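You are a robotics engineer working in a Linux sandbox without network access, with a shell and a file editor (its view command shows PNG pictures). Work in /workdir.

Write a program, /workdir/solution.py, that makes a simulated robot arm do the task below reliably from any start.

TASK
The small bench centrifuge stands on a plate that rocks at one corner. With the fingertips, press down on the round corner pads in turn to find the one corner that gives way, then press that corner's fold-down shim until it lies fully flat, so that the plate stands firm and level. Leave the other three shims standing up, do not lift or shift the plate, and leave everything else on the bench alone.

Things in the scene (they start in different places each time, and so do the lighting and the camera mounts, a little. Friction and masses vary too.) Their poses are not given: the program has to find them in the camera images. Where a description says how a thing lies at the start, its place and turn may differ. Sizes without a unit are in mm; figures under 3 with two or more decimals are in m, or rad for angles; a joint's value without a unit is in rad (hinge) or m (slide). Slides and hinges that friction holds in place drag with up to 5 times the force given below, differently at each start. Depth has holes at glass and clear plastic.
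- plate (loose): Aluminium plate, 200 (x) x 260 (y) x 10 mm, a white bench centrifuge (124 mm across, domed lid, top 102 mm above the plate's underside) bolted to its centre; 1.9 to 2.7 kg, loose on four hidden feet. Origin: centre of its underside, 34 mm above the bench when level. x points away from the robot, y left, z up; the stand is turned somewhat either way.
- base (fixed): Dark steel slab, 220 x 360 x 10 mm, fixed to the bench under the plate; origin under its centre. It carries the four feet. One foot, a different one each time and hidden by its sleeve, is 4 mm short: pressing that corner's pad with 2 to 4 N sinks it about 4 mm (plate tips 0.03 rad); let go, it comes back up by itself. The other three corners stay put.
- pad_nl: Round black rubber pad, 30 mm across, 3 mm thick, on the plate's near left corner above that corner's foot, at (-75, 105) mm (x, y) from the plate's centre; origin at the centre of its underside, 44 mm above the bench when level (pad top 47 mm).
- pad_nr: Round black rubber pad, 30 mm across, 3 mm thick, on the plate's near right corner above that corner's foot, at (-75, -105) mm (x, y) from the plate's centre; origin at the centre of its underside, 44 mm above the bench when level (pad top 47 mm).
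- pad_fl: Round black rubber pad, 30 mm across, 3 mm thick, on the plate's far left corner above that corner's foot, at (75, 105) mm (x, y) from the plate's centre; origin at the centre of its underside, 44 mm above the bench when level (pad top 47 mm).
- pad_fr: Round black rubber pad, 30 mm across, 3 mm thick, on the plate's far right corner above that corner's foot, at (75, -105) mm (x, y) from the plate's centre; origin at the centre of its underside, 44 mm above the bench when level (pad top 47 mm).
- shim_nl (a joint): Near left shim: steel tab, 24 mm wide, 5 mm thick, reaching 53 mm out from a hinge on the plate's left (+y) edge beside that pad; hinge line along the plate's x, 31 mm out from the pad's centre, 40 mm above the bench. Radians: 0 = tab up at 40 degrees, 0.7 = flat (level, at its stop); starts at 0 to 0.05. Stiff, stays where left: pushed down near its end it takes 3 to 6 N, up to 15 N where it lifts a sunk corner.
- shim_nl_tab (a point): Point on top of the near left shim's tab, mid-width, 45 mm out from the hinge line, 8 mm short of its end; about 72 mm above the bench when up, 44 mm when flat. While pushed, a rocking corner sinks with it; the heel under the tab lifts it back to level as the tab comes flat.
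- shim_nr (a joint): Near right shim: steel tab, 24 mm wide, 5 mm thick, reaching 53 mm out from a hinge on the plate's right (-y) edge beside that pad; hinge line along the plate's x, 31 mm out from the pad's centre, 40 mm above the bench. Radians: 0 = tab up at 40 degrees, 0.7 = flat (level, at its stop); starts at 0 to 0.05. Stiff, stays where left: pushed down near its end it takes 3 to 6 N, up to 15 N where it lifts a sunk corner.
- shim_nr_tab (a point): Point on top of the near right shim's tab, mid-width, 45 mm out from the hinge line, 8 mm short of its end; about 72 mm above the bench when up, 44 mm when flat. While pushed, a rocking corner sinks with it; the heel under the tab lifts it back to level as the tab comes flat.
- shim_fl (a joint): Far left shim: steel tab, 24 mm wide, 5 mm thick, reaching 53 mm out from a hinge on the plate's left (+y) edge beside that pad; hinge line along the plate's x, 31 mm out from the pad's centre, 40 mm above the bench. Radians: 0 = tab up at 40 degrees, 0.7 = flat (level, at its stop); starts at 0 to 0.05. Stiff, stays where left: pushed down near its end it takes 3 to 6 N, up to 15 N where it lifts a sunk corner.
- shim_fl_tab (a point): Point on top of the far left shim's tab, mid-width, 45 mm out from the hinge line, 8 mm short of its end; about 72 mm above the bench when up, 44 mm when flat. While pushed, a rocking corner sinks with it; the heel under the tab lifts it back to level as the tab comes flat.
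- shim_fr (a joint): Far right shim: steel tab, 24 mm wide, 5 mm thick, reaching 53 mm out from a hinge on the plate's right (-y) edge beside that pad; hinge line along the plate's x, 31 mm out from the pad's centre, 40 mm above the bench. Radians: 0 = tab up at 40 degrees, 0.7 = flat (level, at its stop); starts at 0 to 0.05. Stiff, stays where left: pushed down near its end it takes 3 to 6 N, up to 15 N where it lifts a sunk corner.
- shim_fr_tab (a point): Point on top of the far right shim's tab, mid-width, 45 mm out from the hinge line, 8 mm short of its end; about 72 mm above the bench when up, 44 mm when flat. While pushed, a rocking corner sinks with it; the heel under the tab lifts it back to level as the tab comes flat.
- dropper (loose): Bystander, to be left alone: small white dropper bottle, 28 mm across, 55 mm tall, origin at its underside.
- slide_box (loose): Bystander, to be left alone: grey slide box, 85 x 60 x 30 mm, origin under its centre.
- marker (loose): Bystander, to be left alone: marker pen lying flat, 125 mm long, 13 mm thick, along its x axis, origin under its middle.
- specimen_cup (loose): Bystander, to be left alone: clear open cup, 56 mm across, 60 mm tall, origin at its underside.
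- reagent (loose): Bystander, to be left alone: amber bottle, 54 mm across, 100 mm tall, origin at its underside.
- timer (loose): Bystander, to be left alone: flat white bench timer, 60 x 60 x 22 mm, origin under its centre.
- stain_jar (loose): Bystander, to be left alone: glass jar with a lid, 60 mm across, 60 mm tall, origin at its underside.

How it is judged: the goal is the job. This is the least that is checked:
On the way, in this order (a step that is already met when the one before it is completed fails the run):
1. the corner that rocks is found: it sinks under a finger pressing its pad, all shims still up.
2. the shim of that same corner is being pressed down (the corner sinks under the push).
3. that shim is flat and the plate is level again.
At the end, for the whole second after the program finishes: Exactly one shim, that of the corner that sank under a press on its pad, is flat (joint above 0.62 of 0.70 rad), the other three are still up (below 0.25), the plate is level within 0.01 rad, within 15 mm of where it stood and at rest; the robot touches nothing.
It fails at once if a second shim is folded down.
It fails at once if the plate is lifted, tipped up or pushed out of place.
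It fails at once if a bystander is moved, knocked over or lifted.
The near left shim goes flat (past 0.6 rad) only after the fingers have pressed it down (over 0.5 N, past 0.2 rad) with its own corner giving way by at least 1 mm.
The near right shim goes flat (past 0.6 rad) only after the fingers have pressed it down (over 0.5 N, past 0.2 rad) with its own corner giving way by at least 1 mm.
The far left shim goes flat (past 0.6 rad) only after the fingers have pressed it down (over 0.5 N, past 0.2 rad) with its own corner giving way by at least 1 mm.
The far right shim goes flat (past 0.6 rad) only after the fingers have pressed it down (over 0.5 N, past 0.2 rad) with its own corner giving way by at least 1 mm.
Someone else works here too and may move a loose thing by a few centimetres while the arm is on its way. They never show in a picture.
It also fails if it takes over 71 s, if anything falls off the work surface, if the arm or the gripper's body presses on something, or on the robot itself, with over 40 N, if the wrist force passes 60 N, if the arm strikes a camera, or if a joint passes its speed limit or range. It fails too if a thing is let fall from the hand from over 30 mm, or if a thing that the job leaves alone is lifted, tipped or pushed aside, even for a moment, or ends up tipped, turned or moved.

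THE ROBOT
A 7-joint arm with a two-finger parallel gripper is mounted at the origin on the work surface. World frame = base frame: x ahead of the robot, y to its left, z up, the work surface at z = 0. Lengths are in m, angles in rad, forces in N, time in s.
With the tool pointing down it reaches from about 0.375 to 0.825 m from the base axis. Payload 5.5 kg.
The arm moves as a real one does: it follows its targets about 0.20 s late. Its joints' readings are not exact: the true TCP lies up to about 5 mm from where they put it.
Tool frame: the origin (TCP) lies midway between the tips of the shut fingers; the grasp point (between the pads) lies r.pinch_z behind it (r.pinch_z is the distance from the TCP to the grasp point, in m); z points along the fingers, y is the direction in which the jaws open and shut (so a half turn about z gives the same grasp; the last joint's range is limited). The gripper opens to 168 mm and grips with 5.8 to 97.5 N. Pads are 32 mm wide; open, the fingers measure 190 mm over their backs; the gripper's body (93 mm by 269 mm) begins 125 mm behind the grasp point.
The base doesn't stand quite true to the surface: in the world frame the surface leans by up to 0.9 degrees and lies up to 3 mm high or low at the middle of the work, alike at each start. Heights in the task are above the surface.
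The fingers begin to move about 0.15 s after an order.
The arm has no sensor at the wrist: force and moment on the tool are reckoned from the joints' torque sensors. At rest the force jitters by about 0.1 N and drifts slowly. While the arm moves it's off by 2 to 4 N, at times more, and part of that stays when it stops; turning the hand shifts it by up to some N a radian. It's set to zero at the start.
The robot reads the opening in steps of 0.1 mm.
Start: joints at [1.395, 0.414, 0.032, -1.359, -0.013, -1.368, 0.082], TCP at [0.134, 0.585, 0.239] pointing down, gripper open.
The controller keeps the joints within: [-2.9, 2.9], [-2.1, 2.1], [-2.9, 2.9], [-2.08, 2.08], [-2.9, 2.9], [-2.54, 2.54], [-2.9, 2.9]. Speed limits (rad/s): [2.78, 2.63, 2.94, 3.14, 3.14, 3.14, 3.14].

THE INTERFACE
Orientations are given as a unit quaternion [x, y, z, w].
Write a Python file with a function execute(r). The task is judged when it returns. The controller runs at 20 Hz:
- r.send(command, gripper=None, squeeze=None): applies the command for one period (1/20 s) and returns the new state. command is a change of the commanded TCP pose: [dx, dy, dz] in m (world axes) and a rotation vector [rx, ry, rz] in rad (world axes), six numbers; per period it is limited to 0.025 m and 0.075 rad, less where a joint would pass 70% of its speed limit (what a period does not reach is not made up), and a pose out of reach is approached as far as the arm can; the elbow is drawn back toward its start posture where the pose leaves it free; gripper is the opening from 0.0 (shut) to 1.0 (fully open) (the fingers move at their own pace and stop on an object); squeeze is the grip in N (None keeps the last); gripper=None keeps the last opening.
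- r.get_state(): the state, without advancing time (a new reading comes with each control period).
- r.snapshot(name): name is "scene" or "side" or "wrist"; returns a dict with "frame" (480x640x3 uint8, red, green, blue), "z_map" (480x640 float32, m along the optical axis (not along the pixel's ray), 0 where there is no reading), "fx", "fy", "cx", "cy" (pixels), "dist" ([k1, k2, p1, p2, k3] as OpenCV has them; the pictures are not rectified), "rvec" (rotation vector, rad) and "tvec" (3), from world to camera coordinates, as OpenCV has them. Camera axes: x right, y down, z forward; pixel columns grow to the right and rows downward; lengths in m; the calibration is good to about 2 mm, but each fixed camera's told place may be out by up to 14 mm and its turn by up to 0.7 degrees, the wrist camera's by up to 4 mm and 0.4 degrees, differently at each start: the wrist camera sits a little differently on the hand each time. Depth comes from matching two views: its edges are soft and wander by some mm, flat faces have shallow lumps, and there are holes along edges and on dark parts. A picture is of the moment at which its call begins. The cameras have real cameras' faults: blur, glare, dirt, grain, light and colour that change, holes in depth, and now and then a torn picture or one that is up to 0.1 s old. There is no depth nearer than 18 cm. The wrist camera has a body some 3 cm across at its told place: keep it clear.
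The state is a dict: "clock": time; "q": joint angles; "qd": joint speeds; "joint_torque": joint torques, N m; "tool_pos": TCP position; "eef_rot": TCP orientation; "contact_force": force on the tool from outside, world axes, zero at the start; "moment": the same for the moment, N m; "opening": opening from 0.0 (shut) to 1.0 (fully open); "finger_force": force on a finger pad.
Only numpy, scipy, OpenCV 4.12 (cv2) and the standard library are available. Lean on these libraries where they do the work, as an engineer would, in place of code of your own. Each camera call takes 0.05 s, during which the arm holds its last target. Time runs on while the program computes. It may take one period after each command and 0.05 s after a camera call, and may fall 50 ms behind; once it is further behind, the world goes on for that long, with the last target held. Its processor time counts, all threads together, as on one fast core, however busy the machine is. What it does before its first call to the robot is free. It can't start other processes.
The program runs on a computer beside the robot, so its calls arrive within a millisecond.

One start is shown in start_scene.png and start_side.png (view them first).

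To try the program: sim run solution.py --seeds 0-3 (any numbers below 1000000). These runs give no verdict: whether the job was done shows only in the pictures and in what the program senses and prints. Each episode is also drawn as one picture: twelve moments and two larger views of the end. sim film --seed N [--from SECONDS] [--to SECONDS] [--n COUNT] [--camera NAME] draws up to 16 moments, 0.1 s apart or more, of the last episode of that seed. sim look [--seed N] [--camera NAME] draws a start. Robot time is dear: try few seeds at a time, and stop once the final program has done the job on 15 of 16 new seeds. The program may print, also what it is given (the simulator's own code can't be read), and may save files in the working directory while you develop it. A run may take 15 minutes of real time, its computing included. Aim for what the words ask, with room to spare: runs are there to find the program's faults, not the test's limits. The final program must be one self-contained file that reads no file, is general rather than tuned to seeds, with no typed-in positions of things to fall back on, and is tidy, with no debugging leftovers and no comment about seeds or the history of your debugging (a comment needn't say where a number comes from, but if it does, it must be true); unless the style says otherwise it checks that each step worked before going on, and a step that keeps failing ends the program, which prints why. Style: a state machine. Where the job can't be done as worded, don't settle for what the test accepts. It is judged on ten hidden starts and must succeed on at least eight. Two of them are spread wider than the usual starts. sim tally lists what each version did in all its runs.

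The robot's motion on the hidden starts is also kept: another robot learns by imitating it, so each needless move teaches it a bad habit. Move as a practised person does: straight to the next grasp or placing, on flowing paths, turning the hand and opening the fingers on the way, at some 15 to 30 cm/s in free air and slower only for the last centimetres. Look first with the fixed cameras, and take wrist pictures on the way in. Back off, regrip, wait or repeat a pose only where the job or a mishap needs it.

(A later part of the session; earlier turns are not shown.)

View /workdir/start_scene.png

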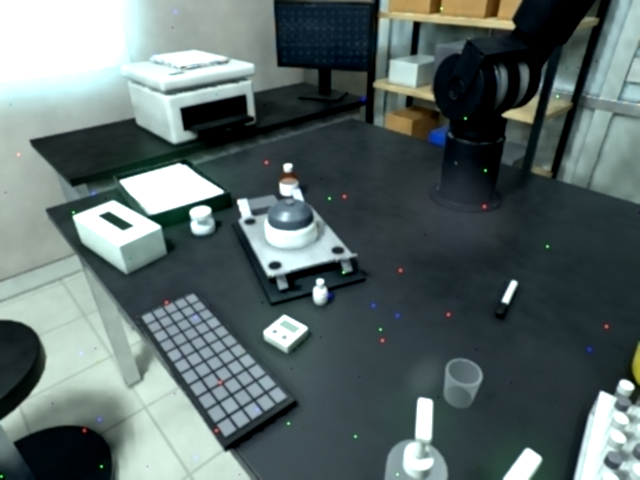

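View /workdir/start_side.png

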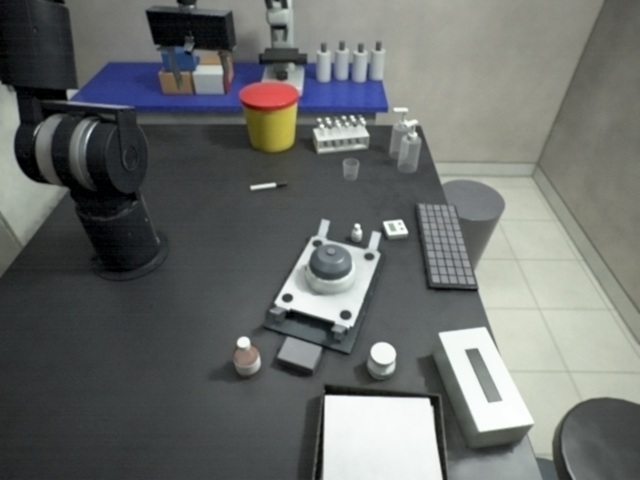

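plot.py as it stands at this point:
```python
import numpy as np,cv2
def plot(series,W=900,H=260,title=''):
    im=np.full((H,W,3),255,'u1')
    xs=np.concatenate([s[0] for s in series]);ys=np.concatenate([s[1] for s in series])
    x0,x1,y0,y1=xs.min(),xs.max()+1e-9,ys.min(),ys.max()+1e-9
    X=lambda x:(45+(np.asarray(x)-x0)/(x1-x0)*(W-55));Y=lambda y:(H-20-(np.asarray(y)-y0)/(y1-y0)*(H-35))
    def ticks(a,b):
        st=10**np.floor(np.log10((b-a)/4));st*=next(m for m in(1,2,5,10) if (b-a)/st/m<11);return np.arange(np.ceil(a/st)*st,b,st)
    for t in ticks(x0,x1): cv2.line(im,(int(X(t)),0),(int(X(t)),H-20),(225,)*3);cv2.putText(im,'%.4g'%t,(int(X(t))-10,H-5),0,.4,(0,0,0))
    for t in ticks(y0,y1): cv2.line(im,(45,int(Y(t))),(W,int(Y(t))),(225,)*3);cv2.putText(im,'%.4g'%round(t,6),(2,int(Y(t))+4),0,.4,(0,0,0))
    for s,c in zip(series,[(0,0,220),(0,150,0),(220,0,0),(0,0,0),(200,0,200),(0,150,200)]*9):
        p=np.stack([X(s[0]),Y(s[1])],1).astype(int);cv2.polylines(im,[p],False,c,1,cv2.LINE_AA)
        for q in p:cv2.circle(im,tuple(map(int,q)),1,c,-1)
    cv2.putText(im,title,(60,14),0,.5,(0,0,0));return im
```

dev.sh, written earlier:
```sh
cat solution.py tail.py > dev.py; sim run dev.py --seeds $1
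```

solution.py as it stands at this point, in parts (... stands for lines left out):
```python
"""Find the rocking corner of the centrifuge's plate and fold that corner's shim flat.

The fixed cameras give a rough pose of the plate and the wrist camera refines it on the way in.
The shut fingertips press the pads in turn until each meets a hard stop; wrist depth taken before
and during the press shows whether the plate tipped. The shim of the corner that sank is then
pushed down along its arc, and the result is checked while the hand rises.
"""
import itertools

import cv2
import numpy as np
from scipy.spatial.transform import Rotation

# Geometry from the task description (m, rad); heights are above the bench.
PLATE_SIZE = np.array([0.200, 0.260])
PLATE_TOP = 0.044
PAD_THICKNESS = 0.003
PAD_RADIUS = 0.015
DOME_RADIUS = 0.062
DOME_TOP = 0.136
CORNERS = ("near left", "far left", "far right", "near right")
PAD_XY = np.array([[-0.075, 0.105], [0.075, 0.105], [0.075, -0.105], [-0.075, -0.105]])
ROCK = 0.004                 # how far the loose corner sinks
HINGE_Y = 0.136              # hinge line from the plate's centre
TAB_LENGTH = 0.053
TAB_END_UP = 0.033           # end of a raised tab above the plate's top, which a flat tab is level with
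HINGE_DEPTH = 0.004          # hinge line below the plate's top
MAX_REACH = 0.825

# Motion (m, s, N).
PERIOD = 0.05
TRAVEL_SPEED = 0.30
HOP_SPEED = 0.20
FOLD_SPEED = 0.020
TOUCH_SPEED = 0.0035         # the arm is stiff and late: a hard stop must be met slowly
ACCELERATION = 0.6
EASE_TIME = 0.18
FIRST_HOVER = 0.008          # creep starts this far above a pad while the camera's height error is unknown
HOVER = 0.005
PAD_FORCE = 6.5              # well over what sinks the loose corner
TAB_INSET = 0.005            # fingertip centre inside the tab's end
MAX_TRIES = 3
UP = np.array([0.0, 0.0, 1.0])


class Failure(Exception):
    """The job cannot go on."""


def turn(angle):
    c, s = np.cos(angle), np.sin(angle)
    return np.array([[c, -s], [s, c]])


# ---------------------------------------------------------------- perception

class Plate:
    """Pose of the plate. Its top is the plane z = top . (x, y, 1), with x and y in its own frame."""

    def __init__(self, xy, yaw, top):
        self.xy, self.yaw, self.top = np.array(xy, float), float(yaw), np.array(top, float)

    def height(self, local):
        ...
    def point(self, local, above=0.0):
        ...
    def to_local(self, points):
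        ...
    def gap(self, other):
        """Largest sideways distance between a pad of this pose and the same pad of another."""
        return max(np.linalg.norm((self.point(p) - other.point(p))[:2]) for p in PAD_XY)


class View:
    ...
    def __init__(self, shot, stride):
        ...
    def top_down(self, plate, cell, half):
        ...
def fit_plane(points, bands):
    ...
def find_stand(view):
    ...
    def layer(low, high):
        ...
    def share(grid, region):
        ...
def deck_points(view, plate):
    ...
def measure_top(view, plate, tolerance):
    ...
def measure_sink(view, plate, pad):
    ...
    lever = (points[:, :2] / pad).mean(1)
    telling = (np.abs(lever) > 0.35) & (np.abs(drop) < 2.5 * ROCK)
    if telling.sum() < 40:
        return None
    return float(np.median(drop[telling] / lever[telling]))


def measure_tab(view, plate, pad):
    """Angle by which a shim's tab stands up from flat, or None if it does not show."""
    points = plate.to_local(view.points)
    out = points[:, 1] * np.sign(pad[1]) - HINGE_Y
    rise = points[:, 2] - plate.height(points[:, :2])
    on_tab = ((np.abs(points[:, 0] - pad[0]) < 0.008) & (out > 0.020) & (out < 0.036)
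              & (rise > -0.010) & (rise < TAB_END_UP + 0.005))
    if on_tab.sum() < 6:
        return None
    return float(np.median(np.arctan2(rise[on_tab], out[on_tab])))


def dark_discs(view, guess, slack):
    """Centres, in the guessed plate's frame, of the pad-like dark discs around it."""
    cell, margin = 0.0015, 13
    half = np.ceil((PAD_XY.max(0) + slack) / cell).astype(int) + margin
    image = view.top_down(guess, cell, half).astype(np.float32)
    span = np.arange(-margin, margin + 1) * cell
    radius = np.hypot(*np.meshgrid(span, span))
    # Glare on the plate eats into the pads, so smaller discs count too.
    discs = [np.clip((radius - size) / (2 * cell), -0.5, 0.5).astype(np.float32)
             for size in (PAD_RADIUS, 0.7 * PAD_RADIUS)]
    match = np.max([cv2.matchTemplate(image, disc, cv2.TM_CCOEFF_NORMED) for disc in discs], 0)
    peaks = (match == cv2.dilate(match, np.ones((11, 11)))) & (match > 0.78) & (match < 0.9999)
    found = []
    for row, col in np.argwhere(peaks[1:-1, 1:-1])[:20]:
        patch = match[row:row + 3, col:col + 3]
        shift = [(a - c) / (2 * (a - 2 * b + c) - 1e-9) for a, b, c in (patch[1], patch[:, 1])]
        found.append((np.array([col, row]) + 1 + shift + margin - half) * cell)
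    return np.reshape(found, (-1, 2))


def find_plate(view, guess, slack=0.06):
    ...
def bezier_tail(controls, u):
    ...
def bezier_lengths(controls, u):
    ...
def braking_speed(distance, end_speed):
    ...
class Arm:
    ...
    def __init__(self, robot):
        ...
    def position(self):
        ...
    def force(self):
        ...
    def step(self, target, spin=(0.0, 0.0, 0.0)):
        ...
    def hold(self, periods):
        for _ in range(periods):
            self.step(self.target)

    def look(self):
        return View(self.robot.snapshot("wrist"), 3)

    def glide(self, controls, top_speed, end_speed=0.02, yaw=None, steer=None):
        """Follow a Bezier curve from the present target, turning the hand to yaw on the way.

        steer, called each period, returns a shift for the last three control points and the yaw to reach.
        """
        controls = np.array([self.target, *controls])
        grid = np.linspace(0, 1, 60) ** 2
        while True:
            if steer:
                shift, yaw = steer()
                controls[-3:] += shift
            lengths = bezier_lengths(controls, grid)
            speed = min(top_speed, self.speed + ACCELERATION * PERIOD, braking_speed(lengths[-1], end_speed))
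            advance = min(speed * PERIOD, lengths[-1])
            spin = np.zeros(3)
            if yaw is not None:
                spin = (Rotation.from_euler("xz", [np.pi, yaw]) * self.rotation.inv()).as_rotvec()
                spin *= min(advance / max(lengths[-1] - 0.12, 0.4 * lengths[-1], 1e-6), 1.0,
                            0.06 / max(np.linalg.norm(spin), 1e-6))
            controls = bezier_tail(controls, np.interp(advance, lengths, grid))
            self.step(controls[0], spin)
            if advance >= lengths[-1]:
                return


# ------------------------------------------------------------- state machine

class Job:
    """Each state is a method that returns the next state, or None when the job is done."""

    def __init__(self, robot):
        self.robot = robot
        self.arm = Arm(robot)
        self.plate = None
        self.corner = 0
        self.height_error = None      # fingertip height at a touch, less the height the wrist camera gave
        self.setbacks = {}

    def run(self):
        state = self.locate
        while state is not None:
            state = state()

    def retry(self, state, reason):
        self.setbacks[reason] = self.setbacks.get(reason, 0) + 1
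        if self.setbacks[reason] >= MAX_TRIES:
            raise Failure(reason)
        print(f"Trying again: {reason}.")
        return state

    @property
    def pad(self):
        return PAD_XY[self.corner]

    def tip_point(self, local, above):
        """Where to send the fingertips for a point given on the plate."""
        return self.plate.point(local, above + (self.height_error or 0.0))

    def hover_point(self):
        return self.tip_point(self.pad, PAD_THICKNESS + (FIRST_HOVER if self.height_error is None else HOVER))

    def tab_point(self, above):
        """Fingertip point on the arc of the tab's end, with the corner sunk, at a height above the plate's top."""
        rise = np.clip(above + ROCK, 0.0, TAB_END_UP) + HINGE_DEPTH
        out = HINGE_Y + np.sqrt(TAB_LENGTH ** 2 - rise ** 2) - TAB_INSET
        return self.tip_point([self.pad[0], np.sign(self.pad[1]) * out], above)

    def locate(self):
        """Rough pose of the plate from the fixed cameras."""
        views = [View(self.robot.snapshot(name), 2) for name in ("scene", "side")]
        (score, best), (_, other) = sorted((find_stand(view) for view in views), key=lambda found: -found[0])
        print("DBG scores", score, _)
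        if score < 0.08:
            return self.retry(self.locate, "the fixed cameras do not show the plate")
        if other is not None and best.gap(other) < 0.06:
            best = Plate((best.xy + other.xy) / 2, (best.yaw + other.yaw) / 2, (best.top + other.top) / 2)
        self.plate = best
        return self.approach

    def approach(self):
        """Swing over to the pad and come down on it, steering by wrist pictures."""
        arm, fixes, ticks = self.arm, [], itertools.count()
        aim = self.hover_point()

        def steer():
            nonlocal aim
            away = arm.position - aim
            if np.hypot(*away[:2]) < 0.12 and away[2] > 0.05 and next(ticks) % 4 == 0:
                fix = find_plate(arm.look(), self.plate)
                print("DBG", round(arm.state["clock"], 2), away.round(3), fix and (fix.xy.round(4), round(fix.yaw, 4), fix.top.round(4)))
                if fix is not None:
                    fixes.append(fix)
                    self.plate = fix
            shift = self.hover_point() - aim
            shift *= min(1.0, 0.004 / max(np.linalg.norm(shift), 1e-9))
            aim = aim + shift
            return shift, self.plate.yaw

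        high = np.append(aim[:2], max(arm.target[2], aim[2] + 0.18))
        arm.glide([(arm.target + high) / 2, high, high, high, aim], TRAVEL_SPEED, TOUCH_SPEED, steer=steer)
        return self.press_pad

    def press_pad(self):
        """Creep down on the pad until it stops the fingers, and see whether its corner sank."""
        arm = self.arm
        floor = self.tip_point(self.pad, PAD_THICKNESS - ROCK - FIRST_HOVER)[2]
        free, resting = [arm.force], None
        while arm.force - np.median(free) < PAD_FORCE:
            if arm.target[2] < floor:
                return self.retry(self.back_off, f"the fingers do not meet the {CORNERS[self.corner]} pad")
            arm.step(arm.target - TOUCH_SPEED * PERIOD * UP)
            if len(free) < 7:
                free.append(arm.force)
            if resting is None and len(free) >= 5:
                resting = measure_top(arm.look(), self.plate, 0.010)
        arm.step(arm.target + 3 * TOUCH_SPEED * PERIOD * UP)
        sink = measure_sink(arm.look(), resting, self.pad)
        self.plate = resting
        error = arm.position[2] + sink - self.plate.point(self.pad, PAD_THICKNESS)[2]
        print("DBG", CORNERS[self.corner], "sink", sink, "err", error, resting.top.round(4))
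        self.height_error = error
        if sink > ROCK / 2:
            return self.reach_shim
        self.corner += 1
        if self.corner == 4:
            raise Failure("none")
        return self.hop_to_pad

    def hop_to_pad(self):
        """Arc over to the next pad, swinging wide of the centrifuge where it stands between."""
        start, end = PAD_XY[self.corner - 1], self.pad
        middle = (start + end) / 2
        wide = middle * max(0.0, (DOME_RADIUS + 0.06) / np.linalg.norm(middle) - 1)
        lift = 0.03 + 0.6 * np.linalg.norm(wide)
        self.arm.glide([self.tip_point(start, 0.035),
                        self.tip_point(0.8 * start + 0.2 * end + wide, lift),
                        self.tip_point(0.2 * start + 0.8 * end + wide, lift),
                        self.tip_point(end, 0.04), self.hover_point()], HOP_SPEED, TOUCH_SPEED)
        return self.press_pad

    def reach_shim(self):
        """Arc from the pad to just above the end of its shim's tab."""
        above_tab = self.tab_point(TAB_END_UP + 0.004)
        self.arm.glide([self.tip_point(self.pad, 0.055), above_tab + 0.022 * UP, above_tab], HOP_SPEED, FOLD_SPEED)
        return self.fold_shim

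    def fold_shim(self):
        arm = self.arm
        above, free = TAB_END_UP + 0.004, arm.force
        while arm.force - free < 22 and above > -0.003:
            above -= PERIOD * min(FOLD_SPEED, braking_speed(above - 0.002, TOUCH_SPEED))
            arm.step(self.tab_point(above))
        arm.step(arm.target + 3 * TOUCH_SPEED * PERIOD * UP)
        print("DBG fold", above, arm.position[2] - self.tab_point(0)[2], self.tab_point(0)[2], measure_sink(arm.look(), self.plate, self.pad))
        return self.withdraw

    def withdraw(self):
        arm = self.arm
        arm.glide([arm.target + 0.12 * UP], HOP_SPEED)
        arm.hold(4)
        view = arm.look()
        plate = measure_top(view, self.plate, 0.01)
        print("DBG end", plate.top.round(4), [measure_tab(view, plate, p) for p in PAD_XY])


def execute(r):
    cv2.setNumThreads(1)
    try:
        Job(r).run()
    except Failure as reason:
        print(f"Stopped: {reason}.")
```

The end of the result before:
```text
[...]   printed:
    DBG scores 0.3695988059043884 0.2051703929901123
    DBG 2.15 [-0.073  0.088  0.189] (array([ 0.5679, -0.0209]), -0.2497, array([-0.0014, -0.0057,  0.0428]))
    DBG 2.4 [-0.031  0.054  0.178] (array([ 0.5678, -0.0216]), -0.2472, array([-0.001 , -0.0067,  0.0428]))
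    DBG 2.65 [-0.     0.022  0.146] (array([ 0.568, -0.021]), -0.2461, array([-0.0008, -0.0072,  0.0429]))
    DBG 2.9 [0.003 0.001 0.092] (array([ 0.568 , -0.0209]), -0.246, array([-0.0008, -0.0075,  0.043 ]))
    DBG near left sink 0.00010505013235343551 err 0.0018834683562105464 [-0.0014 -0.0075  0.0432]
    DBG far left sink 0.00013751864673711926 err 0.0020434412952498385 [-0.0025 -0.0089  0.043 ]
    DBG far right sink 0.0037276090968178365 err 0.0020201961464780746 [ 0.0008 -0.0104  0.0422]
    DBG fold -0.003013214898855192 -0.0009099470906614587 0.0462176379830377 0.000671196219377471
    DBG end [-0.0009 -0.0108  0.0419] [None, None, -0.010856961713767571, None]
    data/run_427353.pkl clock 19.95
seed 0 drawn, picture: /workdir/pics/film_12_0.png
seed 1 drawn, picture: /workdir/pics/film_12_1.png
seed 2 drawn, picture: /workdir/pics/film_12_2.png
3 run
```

```bash
cd /workdir; cat > t5.py <<'E'
import pickle,glob,sys
from plot import *
rows=[]
for f in sys.argv[1:]:
    log,shots=pickle.load(open(f'data/run_{f}.pkl','rb'))
    t=np.array([l[2]['clock'] for l in log]);F=np.array([l[2]['contact_force'] for l in log]);P=np.array([l[2]['tool_pos'] for l in log])*1e3
    v=np.linalg.norm(np.diff(P,axis=0),axis=1)/np.diff(t)
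    ix=[k for k,l in enumerate(log) if l[0]=='fold_shim'];m=slice(ix[0],ix[-1]+8)
    rows.append(np.hstack([plot([(t,F[:,k]) for k in range(3)],700),plot([(t[1:],v)],600),plot([(P[m,2],F[m,k]-F[ix[0],k]) for k in range(3)],600)]))
    print(np.round(np.c_[t,P[:,2],F[:,2]-F[ix[0],2]][ix[-1]-22:ix[-1]+6],2).tolist())
cv2.imwrite('o.png',np.vstack(rows))
E
python3 t5.py 408299 403262 427353
```

View /workdir/o.png

View /workdir/pics/film_12_2.png

```text
[[17.45, 49.17, 9.67], [17.5, 48.98, 9.45], [17.55, 48.8, 9.21], [17.6, 48.62, 8.93], [17.65, 48.44, 8.76], [17.7, 48.26, 8.91], [17.75, 48.08, 8.93], [17.8, 47.9, 9.05], [17.85, 47.72, 8.82], [17.9, 47.54, 8.89], [17.95, 47.37, 9.02], [18.0, 47.19, 9.25], [18.05, 47.02, 9.26], [18.1, 46.85, 9.4], [18.15, 46.68, 9.59], [18.2, 46.51, 9.79], [18.25, 46.37, 12.55], [18.3, 46.3, 15.02], [18.35, 46.26, 16.56], [18.4, 46.22, 18.24], [18.45, 46.17, 20.42], [18.5, 46.12, 22.97], [18.55, 46.07, 24.62], [18.65, 46.03, 25.74], [18.7, 46.03, 26.08], [18.75, 46.02, 26.51], [18.8, 46.04, 21.74], [18.85, 46.5, -1.47]]
[[20.55, 49.15, 11.33], [20.6, 48.91, 11.36], [20.65, 48.71, 11.38], [20.7, 48.52, 11.68], [20.75, 48.34, 11.56], [20.8, 48.16, 11.67], [20.85, 47.99, 11.4], [20.9, 47.81, 11.36], [20.95, 47.63, 11.33], [21.0, 47.46, 11.44], [21.05, 47.28, 11.49], [21.1, 47.11, 11.4], [21.15, 46.94, 11.14], [21.2, 46.76, 11.34], [21.25, 46.59, 11.4], [21.3, 46.42, 11.63], [21.35, 46.25, 11.88], [21.4, 46.08, 12.29], [21.45, 45.92, 12.92], [21.5, 45.8, 18.15], [21.55, 45.72, 21.5], [21.6, 45.66, 24.13], [21.65, 45.6, 26.74], [21.75, 45.56, 27.86], [21.8, 45.56, 27.67], [21.85, 45.56, 27.55], [21.9, 45.68, 6.16], [21.95, 46.54, -2.5]]
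[[17.6, 48.75, 9.19], [17.65, 48.57, 9.03], [17.7, 48.39, 8.88], [17.75, 48.21, 8.8], [17.8, 48.04, 8.92], [17.85, 47.86, 8.88], [17.9, 47.69, 8.76], [17.95, 47.51, 8.63], [18.0, 47.34, 8.59], [18.05, 47.17, 8.75], [18.1, 47.0, 8.8], [18.15, 46.82, 8.63], [18.2, 46.65, 9.04], [18.25, 46.48, 9.26], [18.3, 46.3, 9.24], [18.35, 46.13, 9.37], [18.4, 45.96, 9.63], [18.45, 45.8, 10.11], [18.5, 45.64, 10.68], [18.55, 45.5, 11.39], [18.6, 45.41, 14.44], [18.65, 45.35, 16.63], [18.7, 45.31, 18.05], [18.8, 45.28, 19.43], [18.85, 45.28, 19.21], [18.9, 45.27, 19.53], [18.95, 45.28, 16.28], [19.0, 45.79, -2.49]]
```

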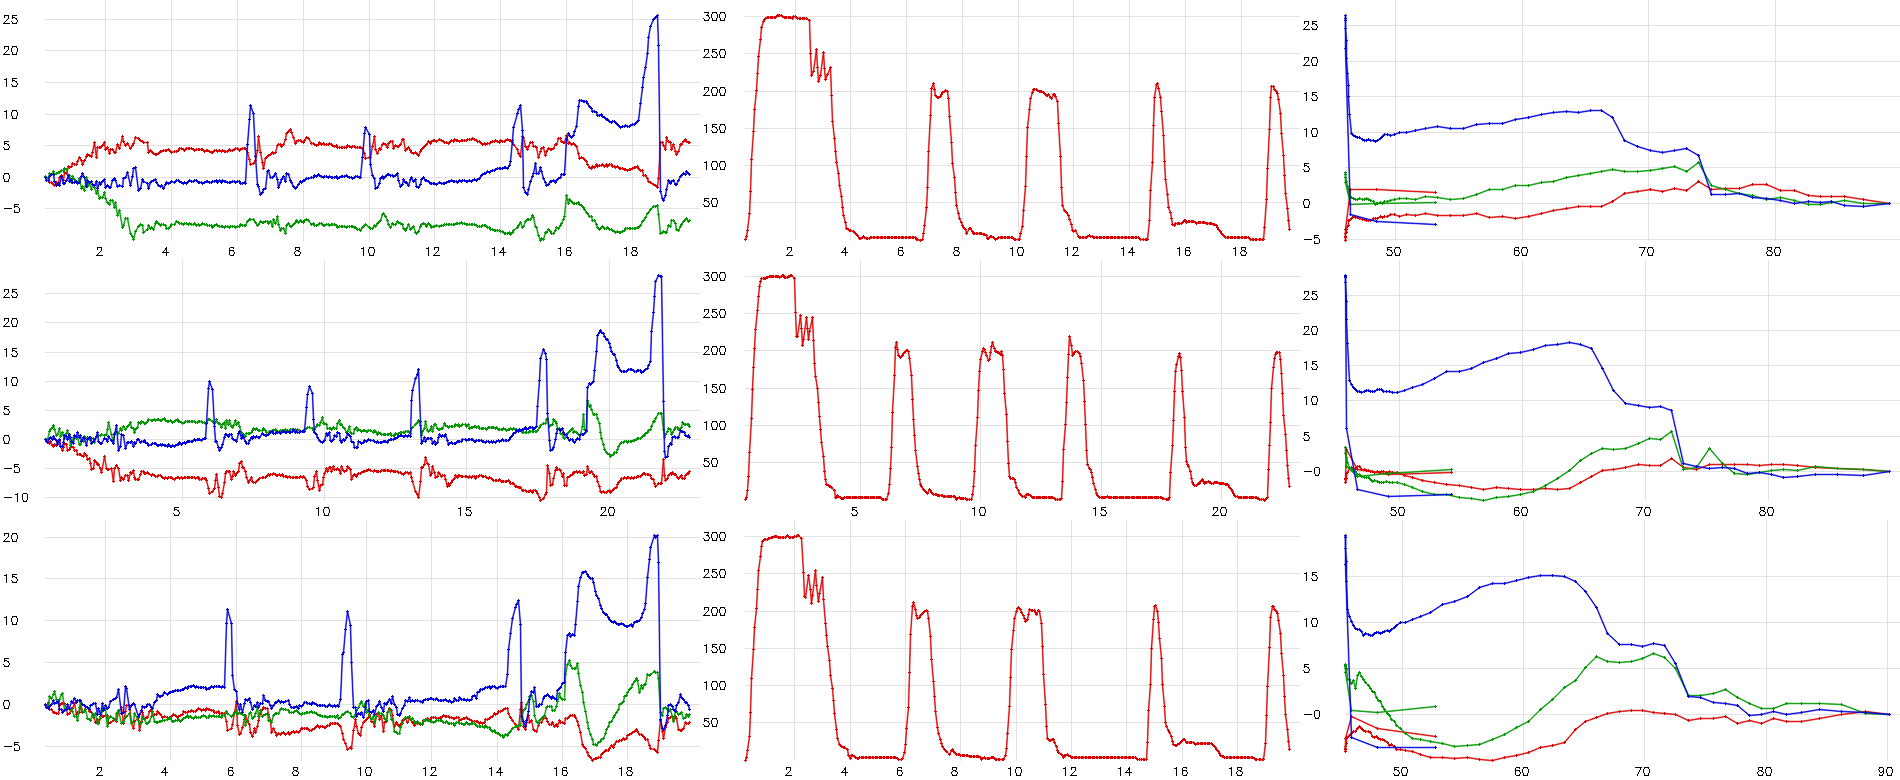

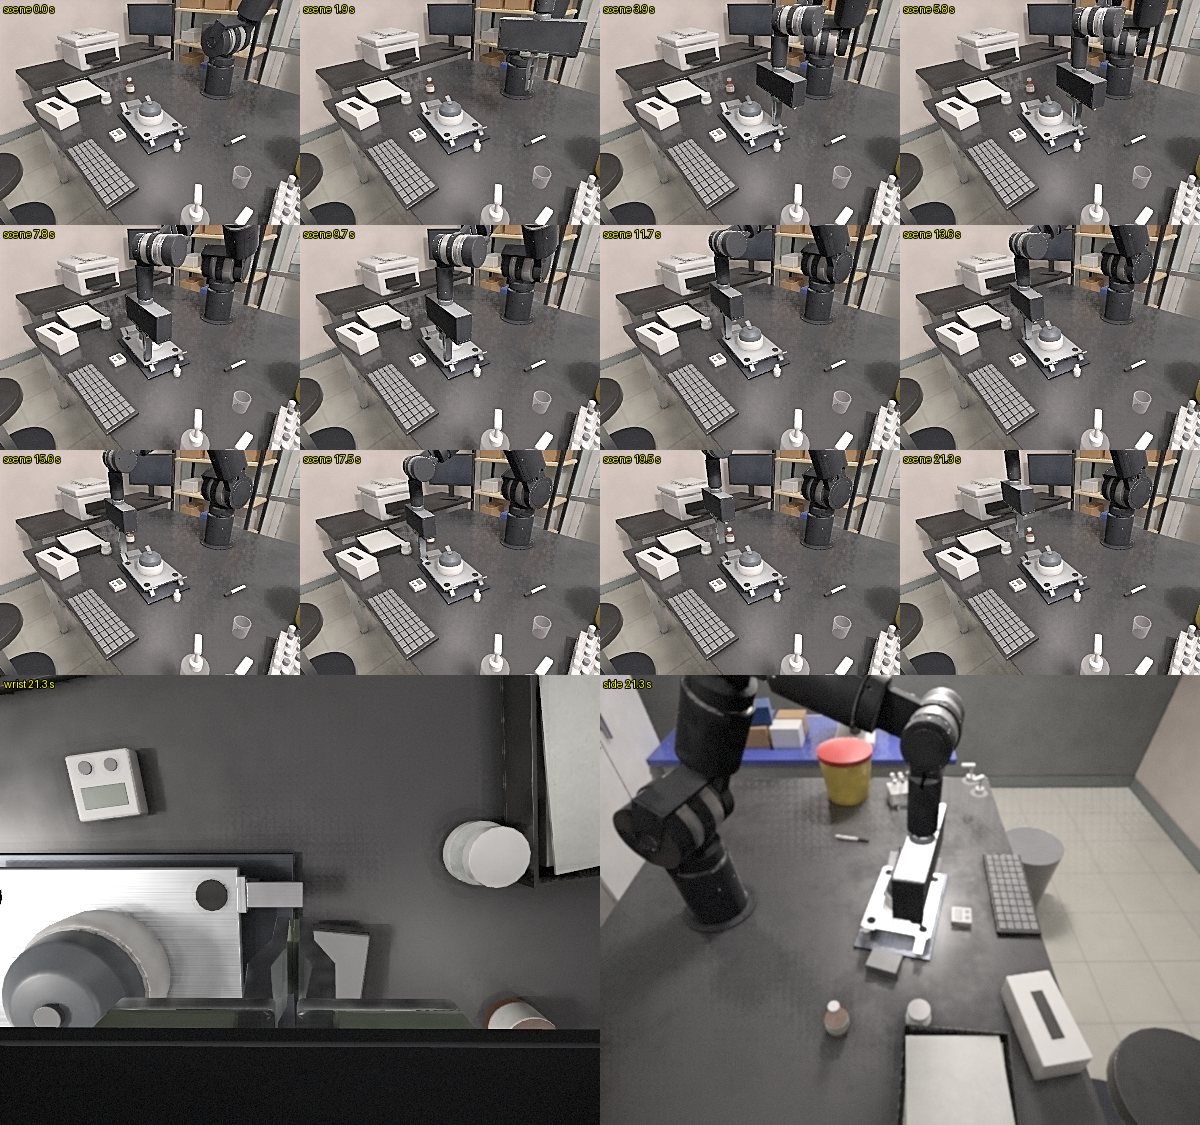

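```bash
cd /workdir; cat > t6.py <<'E'
import pickle,glob
from solution import *
for f in sorted(glob.glob('data/run_*')):
    log,shots=pickle.load(open(f,'rb'))
    o=[]
    for w,n,s,sh in shots:
        if n!='wrist' or w!='press_pad':continue
        T=(View(sh,2).points-s['tool_pos'])@Rotation.from_quat(s['eef_rot']).as_matrix()
        m=(T[:,2]<-.012)&(T[:,2]>-.04)&(abs(T[:,1])<.022)&(abs(T[:,0])<.03)
        if m.sum()>10:o.append([m.sum(),np.median(T[m,0])*1e3,*np.percentile(T[m,1],[3,97])*1e3])
    print(f,np.round(o[:3],1).tolist())
E
python3 t6.py
cat > reach.py <<'E'
import numpy as np
from scipy.spatial.transform import Rotation
def execute(r):
    s=r.get_state();p=s['tool_pos'].copy()
    def go(q,n,rv=np.zeros(3)):
        nonlocal p
        d=(np.array(q)-p)/n
        for i in range(n): s=r.send(np.r_[d,rv/n],gripper=0.)
        p=np.array(q,float)
        for i in range(6): s=r.send(np.zeros(6))
        print(q,s['tool_pos'].round(4),s['q'].round(2),Rotation.from_quat(s['eef_rot']).as_euler('xyz').round(3))
    go([.15,.37,.06],25,np.array([0,0,-.2]))
    for k in (.93,.88,.83,.78): go([.15*k,.37*k,.06],6)
E
sim run reach.py --seeds 0
```

```text
data/run_403262.pkl [[173.0, 11.6, -13.7, 7.0], [171.0, 11.6, -13.2, 8.1], [172.0, 11.7, -13.6, 6.9]]
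data/run_408299.pkl [[168.0, 11.0, -9.9, 10.1], [176.0, 11.2, -10.0, 13.1], [175.0, 10.9, -9.8, 11.2]]
data/run_427353.pkl [[167.0, 10.8, -9.9, 10.0], [170.0, 10.6, -10.1, 10.2], [157.0, 10.7, -9.9, 10.2]]
seed 0: ran (5.25 s)
  peaks (forces smoothed over 0.04 s; joint_speed as a share of its limit): {'wrist_N': 2.84, 'joint_speed': 0.27}
  printed:
    [0.15, 0.37, 0.06] [0.1506 0.3733 0.064 ] [ 1.51  0.29 -0.25 -2.06  0.1  -0.81  0.06] [-3.141e+00 -2.000e-03  1.147e+00]
    [0.1395, 0.3441, 0.06] [0.1394 0.3465 0.061 ] [ 1.74  0.33 -0.5  -2.07  0.21 -0.8  -0.04] [ 3.141e+00 -1.000e-03  1.148e+00]
    [0.132, 0.3256, 0.06] [0.1334 0.3282 0.0603] [ 1.91  0.38 -0.7  -2.07  0.34 -0.8  -0.14] [ 3.14  -0.004  1.146]
    [0.12449999999999999, 0.3071, 0.06] [0.1256 0.3078 0.06  ] [ 2.07  0.48 -0.91 -2.07  0.51 -0.83 -0.28] [3.139 0.    1.145]
    [0.11699999999999999, 0.2886, 0.06] [0.119  0.288  0.0598] [ 2.19  0.65 -1.13 -2.07  0.76 -0.92 -0.52] [3.137e+00 3.000e-03 1.143e+00]
seed 0 drawn, picture: /workdir/pics/film_13_0.png
1 run
```

```bash
cd /workdir; python3 - <<'E'
s=open('solution.py').read()
def rep(a,b):
    global s
    assert s.count(a)==1,a
    s=s.replace(a,b)
a=s.index('# Motion (m, s, N).');b=s.index('class Failure')
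s=s[:a]+'''# Motion (m, s, N).
PERIOD = 0.05
TRAVEL_SPEED = 0.30
HOP_SPEED = 0.20
FOLD_SPEED = 0.020
TOUCH_SPEED = 0.004          # the arm is stiff and late: a hard stop must be met slowly
ACCELERATION = 0.6
EASE_TIME = 0.18
FIRST_HOVER = 0.007          # creep starts this far above a pad while the camera's height error is unknown
HOVER = 0.004
VIEW_HEIGHT = 0.19           # fingertips above the plate where the wrist camera sees all of it
TAB_INSET = 0.005            # fingertip centre inside the tab's end
TAB_CLEARANCE = 0.004
STOP_FORCE = 5.0             # a rise of this much within STOP_PERIODS is a hard stop, not drift or rocking
STOP_PERIODS = 8
MAX_FORCE = 40.0

# Checks (m, rad, s).
FLAT_ANGLE = 0.05
RAISED_ANGLE = 0.45
LEVEL_SINK = 0.0012
MAX_TRIES = 3
TIME_LIMIT = 62.0

UP = np.array([0.0, 0.0, 1.0])


'''+s[b:]
rep('''        """Largest sideways distance between a pad of this pose and the same pad of another."""
        return max(np.linalg.norm((self.point(p) - other.point(p))[:2]) for p in PAD_XY)''',
'''        """Largest distance between a pad of this pose and the same pad of another."""
        return max(np.linalg.norm(self.point(pad) - other.point(pad)) for pad in PAD_XY)''')
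rep('''def measure_tab(''','''def is_in_place(view, plate):
    """Whether the plate's outline in depth lies where the pose has it, to about a centimetre."""
    points = plate.to_local(view.points)
    rise = points[:, 2] - plate.height(points[:, :2])
    outside = (np.abs(points[:, :2]) - PLATE_SIZE / 2).max(1)
    by_shim = (np.abs(np.abs(points[:, 0]) - PAD_XY[:, 0].max()) < 0.025) & (outside > 0)
    level = (np.abs(rise) < 0.002) & ~by_shim
    misfits = np.sum(level & (outside > 0.008) & (outside < 0.03)) + np.sum((outside < -0.008) & (rise < -0.015))
    print("DBG misfit", misfits, np.sum(level & (outside < 0)))
    return misfits < 0.06 * np.sum(level & (outside < 0))


def measure_tab(''')
a=s.index('    def glide(');b=s.index('# ------------------------------------------------------------- state machine')
s=s[:a]+'''    def glide(self, controls, top_speed, end_speed=0.02, steer=None):
        """Follow a Bezier curve from the present target; False if it was broken off.

        steer, called each period, returns a shift for the last three control points and the yaw
        to turn the hand to on the way, or None to break off.
        """
        controls = np.array([self.target, *controls])
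        grid = np.linspace(0, 1, 60) ** 2
        while True:
            yaw = None
            if steer:
                order = steer()
                if order is None:
                    return False
                controls[-3:] += order[0]
                yaw = order[1]
            lengths = bezier_lengths(controls, grid)
            left = lengths[-1]
            advance = PERIOD * min(top_speed, self.speed + ACCELERATION * PERIOD, braking_speed(left, end_speed))
            spin = np.zeros(3)
            if yaw is not None:
                spin = (Rotation.from_euler("xz", [np.pi, yaw]) * self.rotation.inv()).as_rotvec()
                # The turn is over before the last stretch and stays within the controller's limit.
                spin *= min(advance / max(left - 0.12, 0.4 * left, advance), 0.06 / max(np.linalg.norm(spin), 1e-6))
            controls = bezier_tail(controls, np.interp(advance, lengths, grid))
            self.step(controls[0], spin)
            if advance >= left:
                return True

    def creep_to_stop(self, floor, on_the_way=None):
        """Sink slowly until a hard stop is felt, and stop pushing on; False if none is met above the floor."""
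        forces = [self.force]
        while forces[-1] - min(forces[-STOP_PERIODS:]) < STOP_FORCE:
            if self.target[2] < floor or forces[-1] - forces[0] > 3 * STOP_FORCE:
                return False
            self.step(self.target - TOUCH_SPEED * PERIOD * UP)
            forces.append(self.force)
            if on_the_way and len(forces) > 4:
                on_the_way()
        self.step(self.target + 2 * TOUCH_SPEED * PERIOD * UP)
        return True


'''+s[b:]
a=s.index('class Job:');b=s.index('def execute')
s=s[:a]+'''class Job:
    """Each state is a method that returns the next state, or None when the job is done."""

    def __init__(self, robot):
        self.robot = robot
        self.arm = Arm(robot)
        self.plate = None
        self.corner = 0
        self.height_error = None      # fingertip height at a touch, less the height the wrist camera gave
        self.felt_flat = False
        self.setbacks = collections.Counter()

    def run(self):
        state = self.locate
        try:
            while state is not None:
                if self.arm.state["clock"] > TIME_LIMIT:
                    raise Failure("time has run out")
                state = state()
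        except Failure as reason:
            print(f"Stopped: {reason}.")
            if self.plate is not None:
                self.rise(0.10)

    def retry(self, state, reason):
        self.setbacks[reason] += 1
        if self.setbacks[reason] >= MAX_TRIES:
            raise Failure(reason)
        print(f"Trying again: {reason}.")
        return state

    @property
    def pad(self):
        return PAD_XY[self.corner]

    @property
    def name(self):
        return CORNERS[self.corner]

    def tip_point(self, local, above):
        """Where to send the fingertips for a point above the plate's top."""
        return self.plate.point(local, above + (self.height_error or 0.0))

    def hover_point(self):
        return self.tip_point(self.pad, PAD_THICKNESS + (FIRST_HOVER if self.height_error is None else HOVER))

    def tab_point(self, above):
        """Fingertip point on the arc of the tab's end, with the corner sunk, at a height above the plate's top."""
        rise = np.clip(above + ROCK, 0.0, TAB_END_UP) + HINGE_DEPTH
        out = HINGE_Y + np.sqrt(TAB_LENGTH ** 2 - rise ** 2) - TAB_INSET
        return self.tip_point([self.pad[0], np.sign(self.pad[1]) * out], above)

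    def rise(self, above):
        climb = self.plate.top[2] + above - self.arm.target[2]
        if climb > 0.005:
            self.arm.glide([self.arm.target + climb * UP], HOP_SPEED)

    def measure(self, gauge, *args):
        """The first reading that a gauge gets from up to three wrist pictures, or None."""
        readings = (gauge(self.arm.look(), *args) for _ in range(3))
        return next((reading for reading in readings if reading is not None), None)

    def locate(self):
        """Get a rough pose of the plate from the fixed cameras."""
        views = [View(self.robot.snapshot(name), 2) for name in ("scene", "side")]
        (score, best), (_, other) = sorted((find_stand(view) for view in views), key=lambda found: -found[0])
        print("DBG scores", round(score,2), round(_,2), best.gap(other).round(3))
        if score < 0.08:
            return self.retry(self.locate, "the fixed cameras do not show the plate")
        if other is not None and best.gap(other) < 0.06:
            best = Plate((best.xy + other.xy) / 2, (best.yaw + other.yaw) / 2, (best.top + other.top) / 2)
        self.plate = best
        return self.approach

    def approach(self):
        """Swing over to the pad and come down on it, steering by wrist pictures.

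        A picture may be old or torn, so a pose counts only once two pictures agree on it.
        """
        arm, aim = self.arm, self.hover_point()
        fixes, confirmed, wait = [], False, 0

        def steer():
            nonlocal aim, confirmed, wait
            wait -= 1
            away = arm.position - aim
            if np.hypot(*away[:2]) < 0.13 and away[2] > 0.06 and wait <= 0:
                fix = find_plate(arm.look(), self.plate)
                agreed = fix is not None and any(fix.gap(earlier) < 0.004 for earlier in fixes)
                print("DBG", round(arm.state["clock"], 2), away.round(3), fix and (fix.xy.round(4), round(fix.yaw, 4), fix.top.round(4)), agreed)
                wait = 4 if agreed or not fixes else 2
                if fix is not None:
                    fixes.append(fix)
                    if agreed or not confirmed:
                        self.plate, confirmed = fix, agreed
            shift = self.hover_point() - aim
            distance = np.linalg.norm(shift)
            if arm.target[2] - aim[2] < 0.035 and (not confirmed or distance > 0.012):
                return None
            shift *= min(1.0, 0.004 / max(distance, 1e-9))
            aim = aim + shift
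            return shift, self.plate.yaw

        high = np.append(aim[:2], max(arm.target[2], self.plate.top[2] + VIEW_HEIGHT))
        far_off = np.linalg.norm(high - arm.target) > 0.2
        if not arm.glide([(arm.target + high) / 2, high, high, high, aim],
                         TRAVEL_SPEED if far_off else HOP_SPEED, TOUCH_SPEED, steer):
            return self.retry(self.back_off, "the wrist camera does not confirm where the plate is")
        return self.press_pad

    def press_pad(self):
        """Creep down on the pad until it stops the fingers, and see whether its corner sank."""
        arm, resting, in_place = self.arm, None, False

        def see_plate_at_rest():
            nonlocal resting, in_place
            if not in_place:
                view = arm.look()
                resting = measure_top(view, self.plate, 0.008)
                in_place = resting is not None and is_in_place(view, resting)

        floor = self.tip_point(self.pad, PAD_THICKNESS - ROCK - FIRST_HOVER)[2]
        if not arm.creep_to_stop(floor, see_plate_at_rest):
            return self.retry(self.back_off, f"the fingers find no stop on the {self.name} pad")
        if not in_place:
            return self.retry(self.back_off, "the plate is not seen where it was")
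        sink = self.measure(measure_sink, resting, self.pad)
        if sink is None or LEVEL_SINK < abs(sink) < ROCK / 2 or sink < -LEVEL_SINK:
            return self.retry(self.back_off, f"it is unclear whether the {self.name} corner sinks")
        self.plate = resting
        self.height_error = arm.position[2] + sink - resting.point(self.pad, PAD_THICKNESS)[2]
        print("DBG err", round(self.height_error*1e3,1), resting.top.round(4))
        print(f"The {self.name} corner sinks {1000 * sink:.1f} mm.")
        if sink > LEVEL_SINK:
            return self.reach_shim
        self.corner = (self.corner + 1) % len(CORNERS)
        if self.corner == 0:
            return self.retry(self.back_off, "no corner gives way")
        return self.hop_to_pad

    def hop_to_pad(self):
        """Arc over to the next pad, swinging wide of the centrifuge where it stands between."""
        start, end = PAD_XY[self.corner - 1], self.pad
        middle = (start + end) / 2
        wide = middle * max(0.0, 2 * (DOME_RADIUS + 0.043) / np.linalg.norm(middle) - 2)
        lift = 0.03 + 0.6 * np.linalg.norm(wide)
        self.arm.glide([self.tip_point(start, 0.035),
                        self.tip_point(0.8 * start + 0.2 * end + wide, lift),
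                        self.tip_point(0.2 * start + 0.8 * end + wide, lift),
                        self.tip_point(end, 0.04), self.hover_point()], HOP_SPEED, TOUCH_SPEED)
        return self.press_pad

    def back_off(self):
        """After a mishap, go up over the plate, from where it is found afresh."""
        self.rise(DOME_TOP - PLATE_TOP + 0.02)
        self.arm.glide([self.arm.target + 0.04 * UP, self.plate.point([0, 0], VIEW_HEIGHT)], HOP_SPEED)
        return self.locate

    def reach_shim(self):
        """Arc to just above the end of the shim's tab."""
        above_tab = self.tab_point(TAB_END_UP + TAB_CLEARANCE)
        clear = np.append(self.arm.target[:2], above_tab[2] + 0.02)
        self.arm.glide([clear, above_tab + 0.02 * UP, above_tab], HOP_SPEED, FOLD_SPEED)
        return self.fold_shim

    def fold_shim(self):
        """Push the tab down along its arc, the more slowly the stiffer it is, and on to its stop."""
        arm, free = self.arm, self.arm.force
        above, nearly_flat = TAB_END_UP + TAB_CLEARANCE, 0.001
        while above > nearly_flat and arm.force - free < MAX_FORCE:
            speed = np.interp(arm.force - free, [MAX_FORCE / 2, 0.75 * MAX_FORCE], [FOLD_SPEED, TOUCH_SPEED])
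            above -= PERIOD * min(speed, braking_speed(above - nearly_flat - 0.001, TOUCH_SPEED))
            arm.step(self.tab_point(above))
        flat = self.tab_point(0.0)[2]
        self.felt_flat = above <= nearly_flat and arm.creep_to_stop(flat - 0.005) and arm.position[2] - flat < 0.002
        print("DBG fold", self.felt_flat, round((arm.position[2] - flat)*1e3,1), round(arm.force-free,1))
        return self.check_result

    def check_result(self):
        """Lift clear and see that the tab lies flat, the plate is level and the other tabs in view are up."""
        self.rise(0.10)
        self.arm.hold(4)
        reading = self.measure(read_result, self.plate, self.pad)
        if reading is None:
            return self.retry(self.check_result, "the plate does not show in the last look")
        sink, angles = reading
        angle = angles.pop(self.corner)
        print("DBG end", sink, angle, angles)
        if any(other is not None and other < RAISED_ANGLE for other in angles):
            raise Failure("another shim is not standing up")
        if not (self.felt_flat if angle is None else angle < FLAT_ANGLE):
            return self.retry(self.reach_shim, f"the {self.name} shim is not flat")
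        if abs(sink) > LEVEL_SINK:
            return self.retry(self.reach_shim, "the plate is not level")
        print(f"Done: the {self.name} shim is flat and the plate is level.")
        return None


def execute(r):
    cv2.setNumThreads(1)
    Job(r).run()
'''
rep('''def dark_discs(''','''def read_result(view, plate, pad):
    """The sink left at a corner, judged by tilt alone, and the four tabs' angles; None if the plate does not show."""
    now = measure_top(view, plate, 0.008)
    if now is None:
        return None
    sink = (plate.top[:2] - now.top[:2]) @ pad
    return sink, [measure_tab(view, now, corner) for corner in PAD_XY]


def dark_discs(''')
rep('import itertools','import collections\nimport itertools')
open('solution.py','w').write(s)
E
rm data/run_*; sh dev.sh 3-8
```

```text
seed 3: ran (12.8 s)
  peaks (forces smoothed over 0.04 s; joint_speed as a share of its limit): {'wrist_N': 19.77, 'joint_speed': 0.2}
  printed:
    DBG scores 0.44 0.36 0.018
    DBG 1.85 [-0.077  0.104  0.193] (array([0.5573, 0.0984]), 0.4537, array([-0.0072,  0.0021,  0.0427])) False
    DBG 2.1 [-0.034  0.049  0.18 ] (array([0.5575, 0.0992]), 0.46, array([-0.0061,  0.0013,  0.0431])) True
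    DBG 2.35 [-0.001  0.009  0.158] (array([0.558 , 0.0985]), 0.4582, array([-0.0063,  0.0014,  0.0435])) True
    DBG 2.6 [ 0.003 -0.002  0.102] (array([0.5579, 0.0982]), 0.4582, array([-0.0059,  0.0007,  0.0438])) True
    DBG misfit 0 5728
    DBG err -0.2 [-0.0053  0.0003  0.0442]
    The near left corner sinks 3.7 mm.
    DBG fold True -0.8 15.6
    DBG end -0.0002463842084790796 -0.015817032389322985 [0.6965938073127584, None, None]
    Done: the near left shim is flat and the plate is level.
    data/run_431346.pkl clock 11.4
seed 4: ran (17.8 s)
  peaks (forces smoothed over 0.04 s; joint_speed as a share of its limit): {'wrist_N': 30.48, 'joint_speed': 0.19}
  printed:
    DBG scores 0.42 0.32 0.014
    DBG 1.85 [-0.063  0.098  0.181] (array([0.5385, 0.0896]), 0.3291, array([-0.0074,  0.0001,  0.0385])) False
    DBG 2.1 [-0.041  0.034  0.18 ] (array([0.5385, 0.0894]), 0.3306, array([-0.0072, -0.0004,  0.0388])) True
    DBG 2.35 [-0.015 -0.003  0.153] (array([0.5388, 0.0888]), 0.3307, array([-0.0067, -0.0003,  0.0391])) True
    DBG 2.6 [-0.003 -0.005  0.096] (array([0.5391, 0.0884]), 0.3296, array([-0.0059, -0.0009,  0.0394])) True
    DBG misfit 0 5725
    DBG err 4.4 [-0.0057 -0.0013  0.0397]
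    The near left corner sinks 0.0 mm.
    DBG misfit 0 2999
    DBG err 4.4 [-0.0064 -0.0025  0.0398]
    The far left corner sinks -0.0 mm.
    DBG misfit 0 2439
    DBG err 4.6 [-0.0057 -0.0041  0.0398]
    The far right corner sinks 3.7 mm.
    DBG fold True -0.6 9.9
    DBG end 5.716846904881796e-05 -0.0052843374583192914 [None, None, None]
    Done: the far right shim is flat and the plate is level.
    data/run_386703.pkl clock 16.4
seed 5: ran (21.6 s)
  peaks (forces smoothed over 0.04 s; joint_speed as a share of its limit): {'wrist_N': 22.93, 'joint_speed': 0.21}
  printed:
    DBG scores 0.36 0.3 0.025
    DBG 2.15 [-0.077  0.093  0.179] (array([ 0.5658, -0.0172]), -0.3783, array([-0.0022, -0.0026,  0.0422])) False
    DBG 2.4 [-0.042  0.051  0.183] (array([ 0.5658, -0.0167]), -0.3748, array([-0.0006, -0.004 ,  0.0425])) True
    DBG 2.65 [-0.009  0.012  0.156] (array([ 0.566 , -0.0181]), -0.3772, array([-0.0007, -0.0047,  0.0427])) True
    DBG 2.9 [ 0.    -0.001  0.101] (array([ 0.5657, -0.0185]), -0.3776, array([-0.0003, -0.0045,  0.0427])) True
    DBG misfit 0 5655
    DBG err 2.3 [ 0.0002 -0.0055  0.0427]
    The near left corner sinks 0.2 mm.
    DBG misfit 0 2920
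    DBG err 2.3 [ 0.0012 -0.0058  0.0423]
    The far left corner sinks 0.2 mm.
    DBG misfit 0 2179
    DBG err 2.1 [-0.0026 -0.0094  0.0426]
    The far right corner sinks 0.1 mm.
    DBG misfit 0 5210
    DBG err 2.2 [ 0.0007 -0.0062  0.0428]
    The near right corner sinks 3.6 mm.
    DBG fold True -0.4 19.4
    DBG end -2.058512490664274e-05 0.009316442611254604 [None, None, 0.6656613599471575]
    Done: the near right shim is flat and the plate is level.
    data/run_449144.pkl clock 20.2
seed 6: ran (13.25 s)
  peaks (forces smoothed over 0.04 s; joint_speed as a share of its limit): {'wrist_N': 13.28, 'joint_speed': 0.2}
  printed:
    DBG scores 0.4 0.37 0.025
    DBG 2.05 [-0.078  0.087  0.183] (array([0.5587, 0.0287]), -0.264, array([-0.0054, -0.0021,  0.0445])) False
    DBG 2.3 [-0.029  0.043  0.176] (array([0.5589, 0.0287]), -0.2626, array([-0.004 , -0.0023,  0.0449])) True
    DBG 2.55 [0.001 0.008 0.146] (array([0.5589, 0.0283]), -0.2623, array([-0.0035, -0.0019,  0.0452])) True
    DBG 2.8 [ 0.003 -0.003  0.089] (array([0.5593, 0.028 ]), -0.2647, array([-0.003 , -0.0023,  0.0455])) True
    DBG misfit 0 5711
    DBG err -1.4 [-0.0026 -0.0022  0.0457]
    The near left corner sinks 3.7 mm.
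    DBG fold True -0.9 11.7
    DBG end -9.405536688818717e-05 -0.012324536851618991 [0.7029720202592624, None, None]
    Done: the near left shim is flat and the plate is level.
    data/run_414052.pkl clock 11.85
seed 7: ran (16.25 s)
  peaks (forces smoothed over 0.04 s; joint_speed as a share of its limit): {'wrist_N': 22.79, 'joint_speed': 0.2}
  printed:
    DBG scores 0.4 0.34 0.013
    DBG 2.0 [-0.077  0.091  0.183] (array([0.5537, 0.0199]), -0.2636, array([-0.0072, -0.0055,  0.0448])) False
    DBG 2.25 [-0.049  0.05   0.177] (array([0.5541, 0.0193]), -0.2636, array([-0.0065, -0.006 ,  0.045 ])) True
    DBG 2.5 [-0.014  0.014  0.151] (array([0.554 , 0.0188]), -0.2649, array([-0.0062, -0.0056,  0.0452])) True
    DBG 2.75 [-0.    -0.001  0.096] (array([0.5545, 0.0187]), -0.2654, array([-0.0056, -0.0057,  0.0451])) True
    DBG misfit 0 5640
    DBG err -0.5 [-0.0053 -0.0063  0.045 ]
    The near left corner sinks 0.1 mm.
    DBG misfit 0 3105
    DBG err -0.4 [-0.0044 -0.0075  0.0453]
    The far left corner sinks 3.7 mm.
    DBG fold True -0.6 20.7
    DBG end 8.330248614146278e-05 -0.000947179730982854 [None, None, None]
    Done: the far left shim is flat and the plate is level.
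    data/run_419485.pkl clock 14.85
seed 8: ran (13.05 s)
  peaks (forces smoothed over 0.04 s; joint_speed as a share of its limit): {'wrist_N': 25.34, 'joint_speed': 0.2}
  printed:
    DBG scores 0.44 0.34 0.016
    DBG 1.95 [-0.078  0.096  0.187] (array([0.5595, 0.0571]), 0.0773, array([-0.0031, -0.0061,  0.0449])) False
    DBG 2.2 [-0.037  0.038  0.178] (array([0.5601, 0.057 ]), 0.0791, array([-0.003 , -0.0066,  0.0449])) True
    DBG 2.45 [-0.003  0.004  0.151] (array([0.5605, 0.0576]), 0.0806, array([-0.0035, -0.0063,  0.0449])) True
    DBG 2.7 [ 0.002 -0.004  0.095] (array([0.5607, 0.0577]), 0.0798, array([-0.0035, -0.0067,  0.0449])) True
    DBG misfit 0 5532
    DBG err -0.1 [-0.0036 -0.0073  0.0449]
    The near left corner sinks 3.8 mm.
    DBG fold True -0.5 20.0
    DBG end -0.00019354821991015187 -0.005044500358664707 [0.6721925272529349, None, None]
    Done: the near left shim is flat and the plate is level.
    data/run_416590.pkl clock 11.65
seed 3 drawn, picture: /workdir/pics/film_19_3.png
seed 4 drawn, picture: /workdir/pics/film_19_4.png
seed 5 drawn, picture: /workdir/pics/film_19_5.png
seed 6 drawn, picture: /workdir/pics/film_19_6.png
seed 7 drawn, picture: /workdir/pics/film_19_7.png
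seed 8 drawn, picture: /workdir/pics/film_19_8.png
6 run
```

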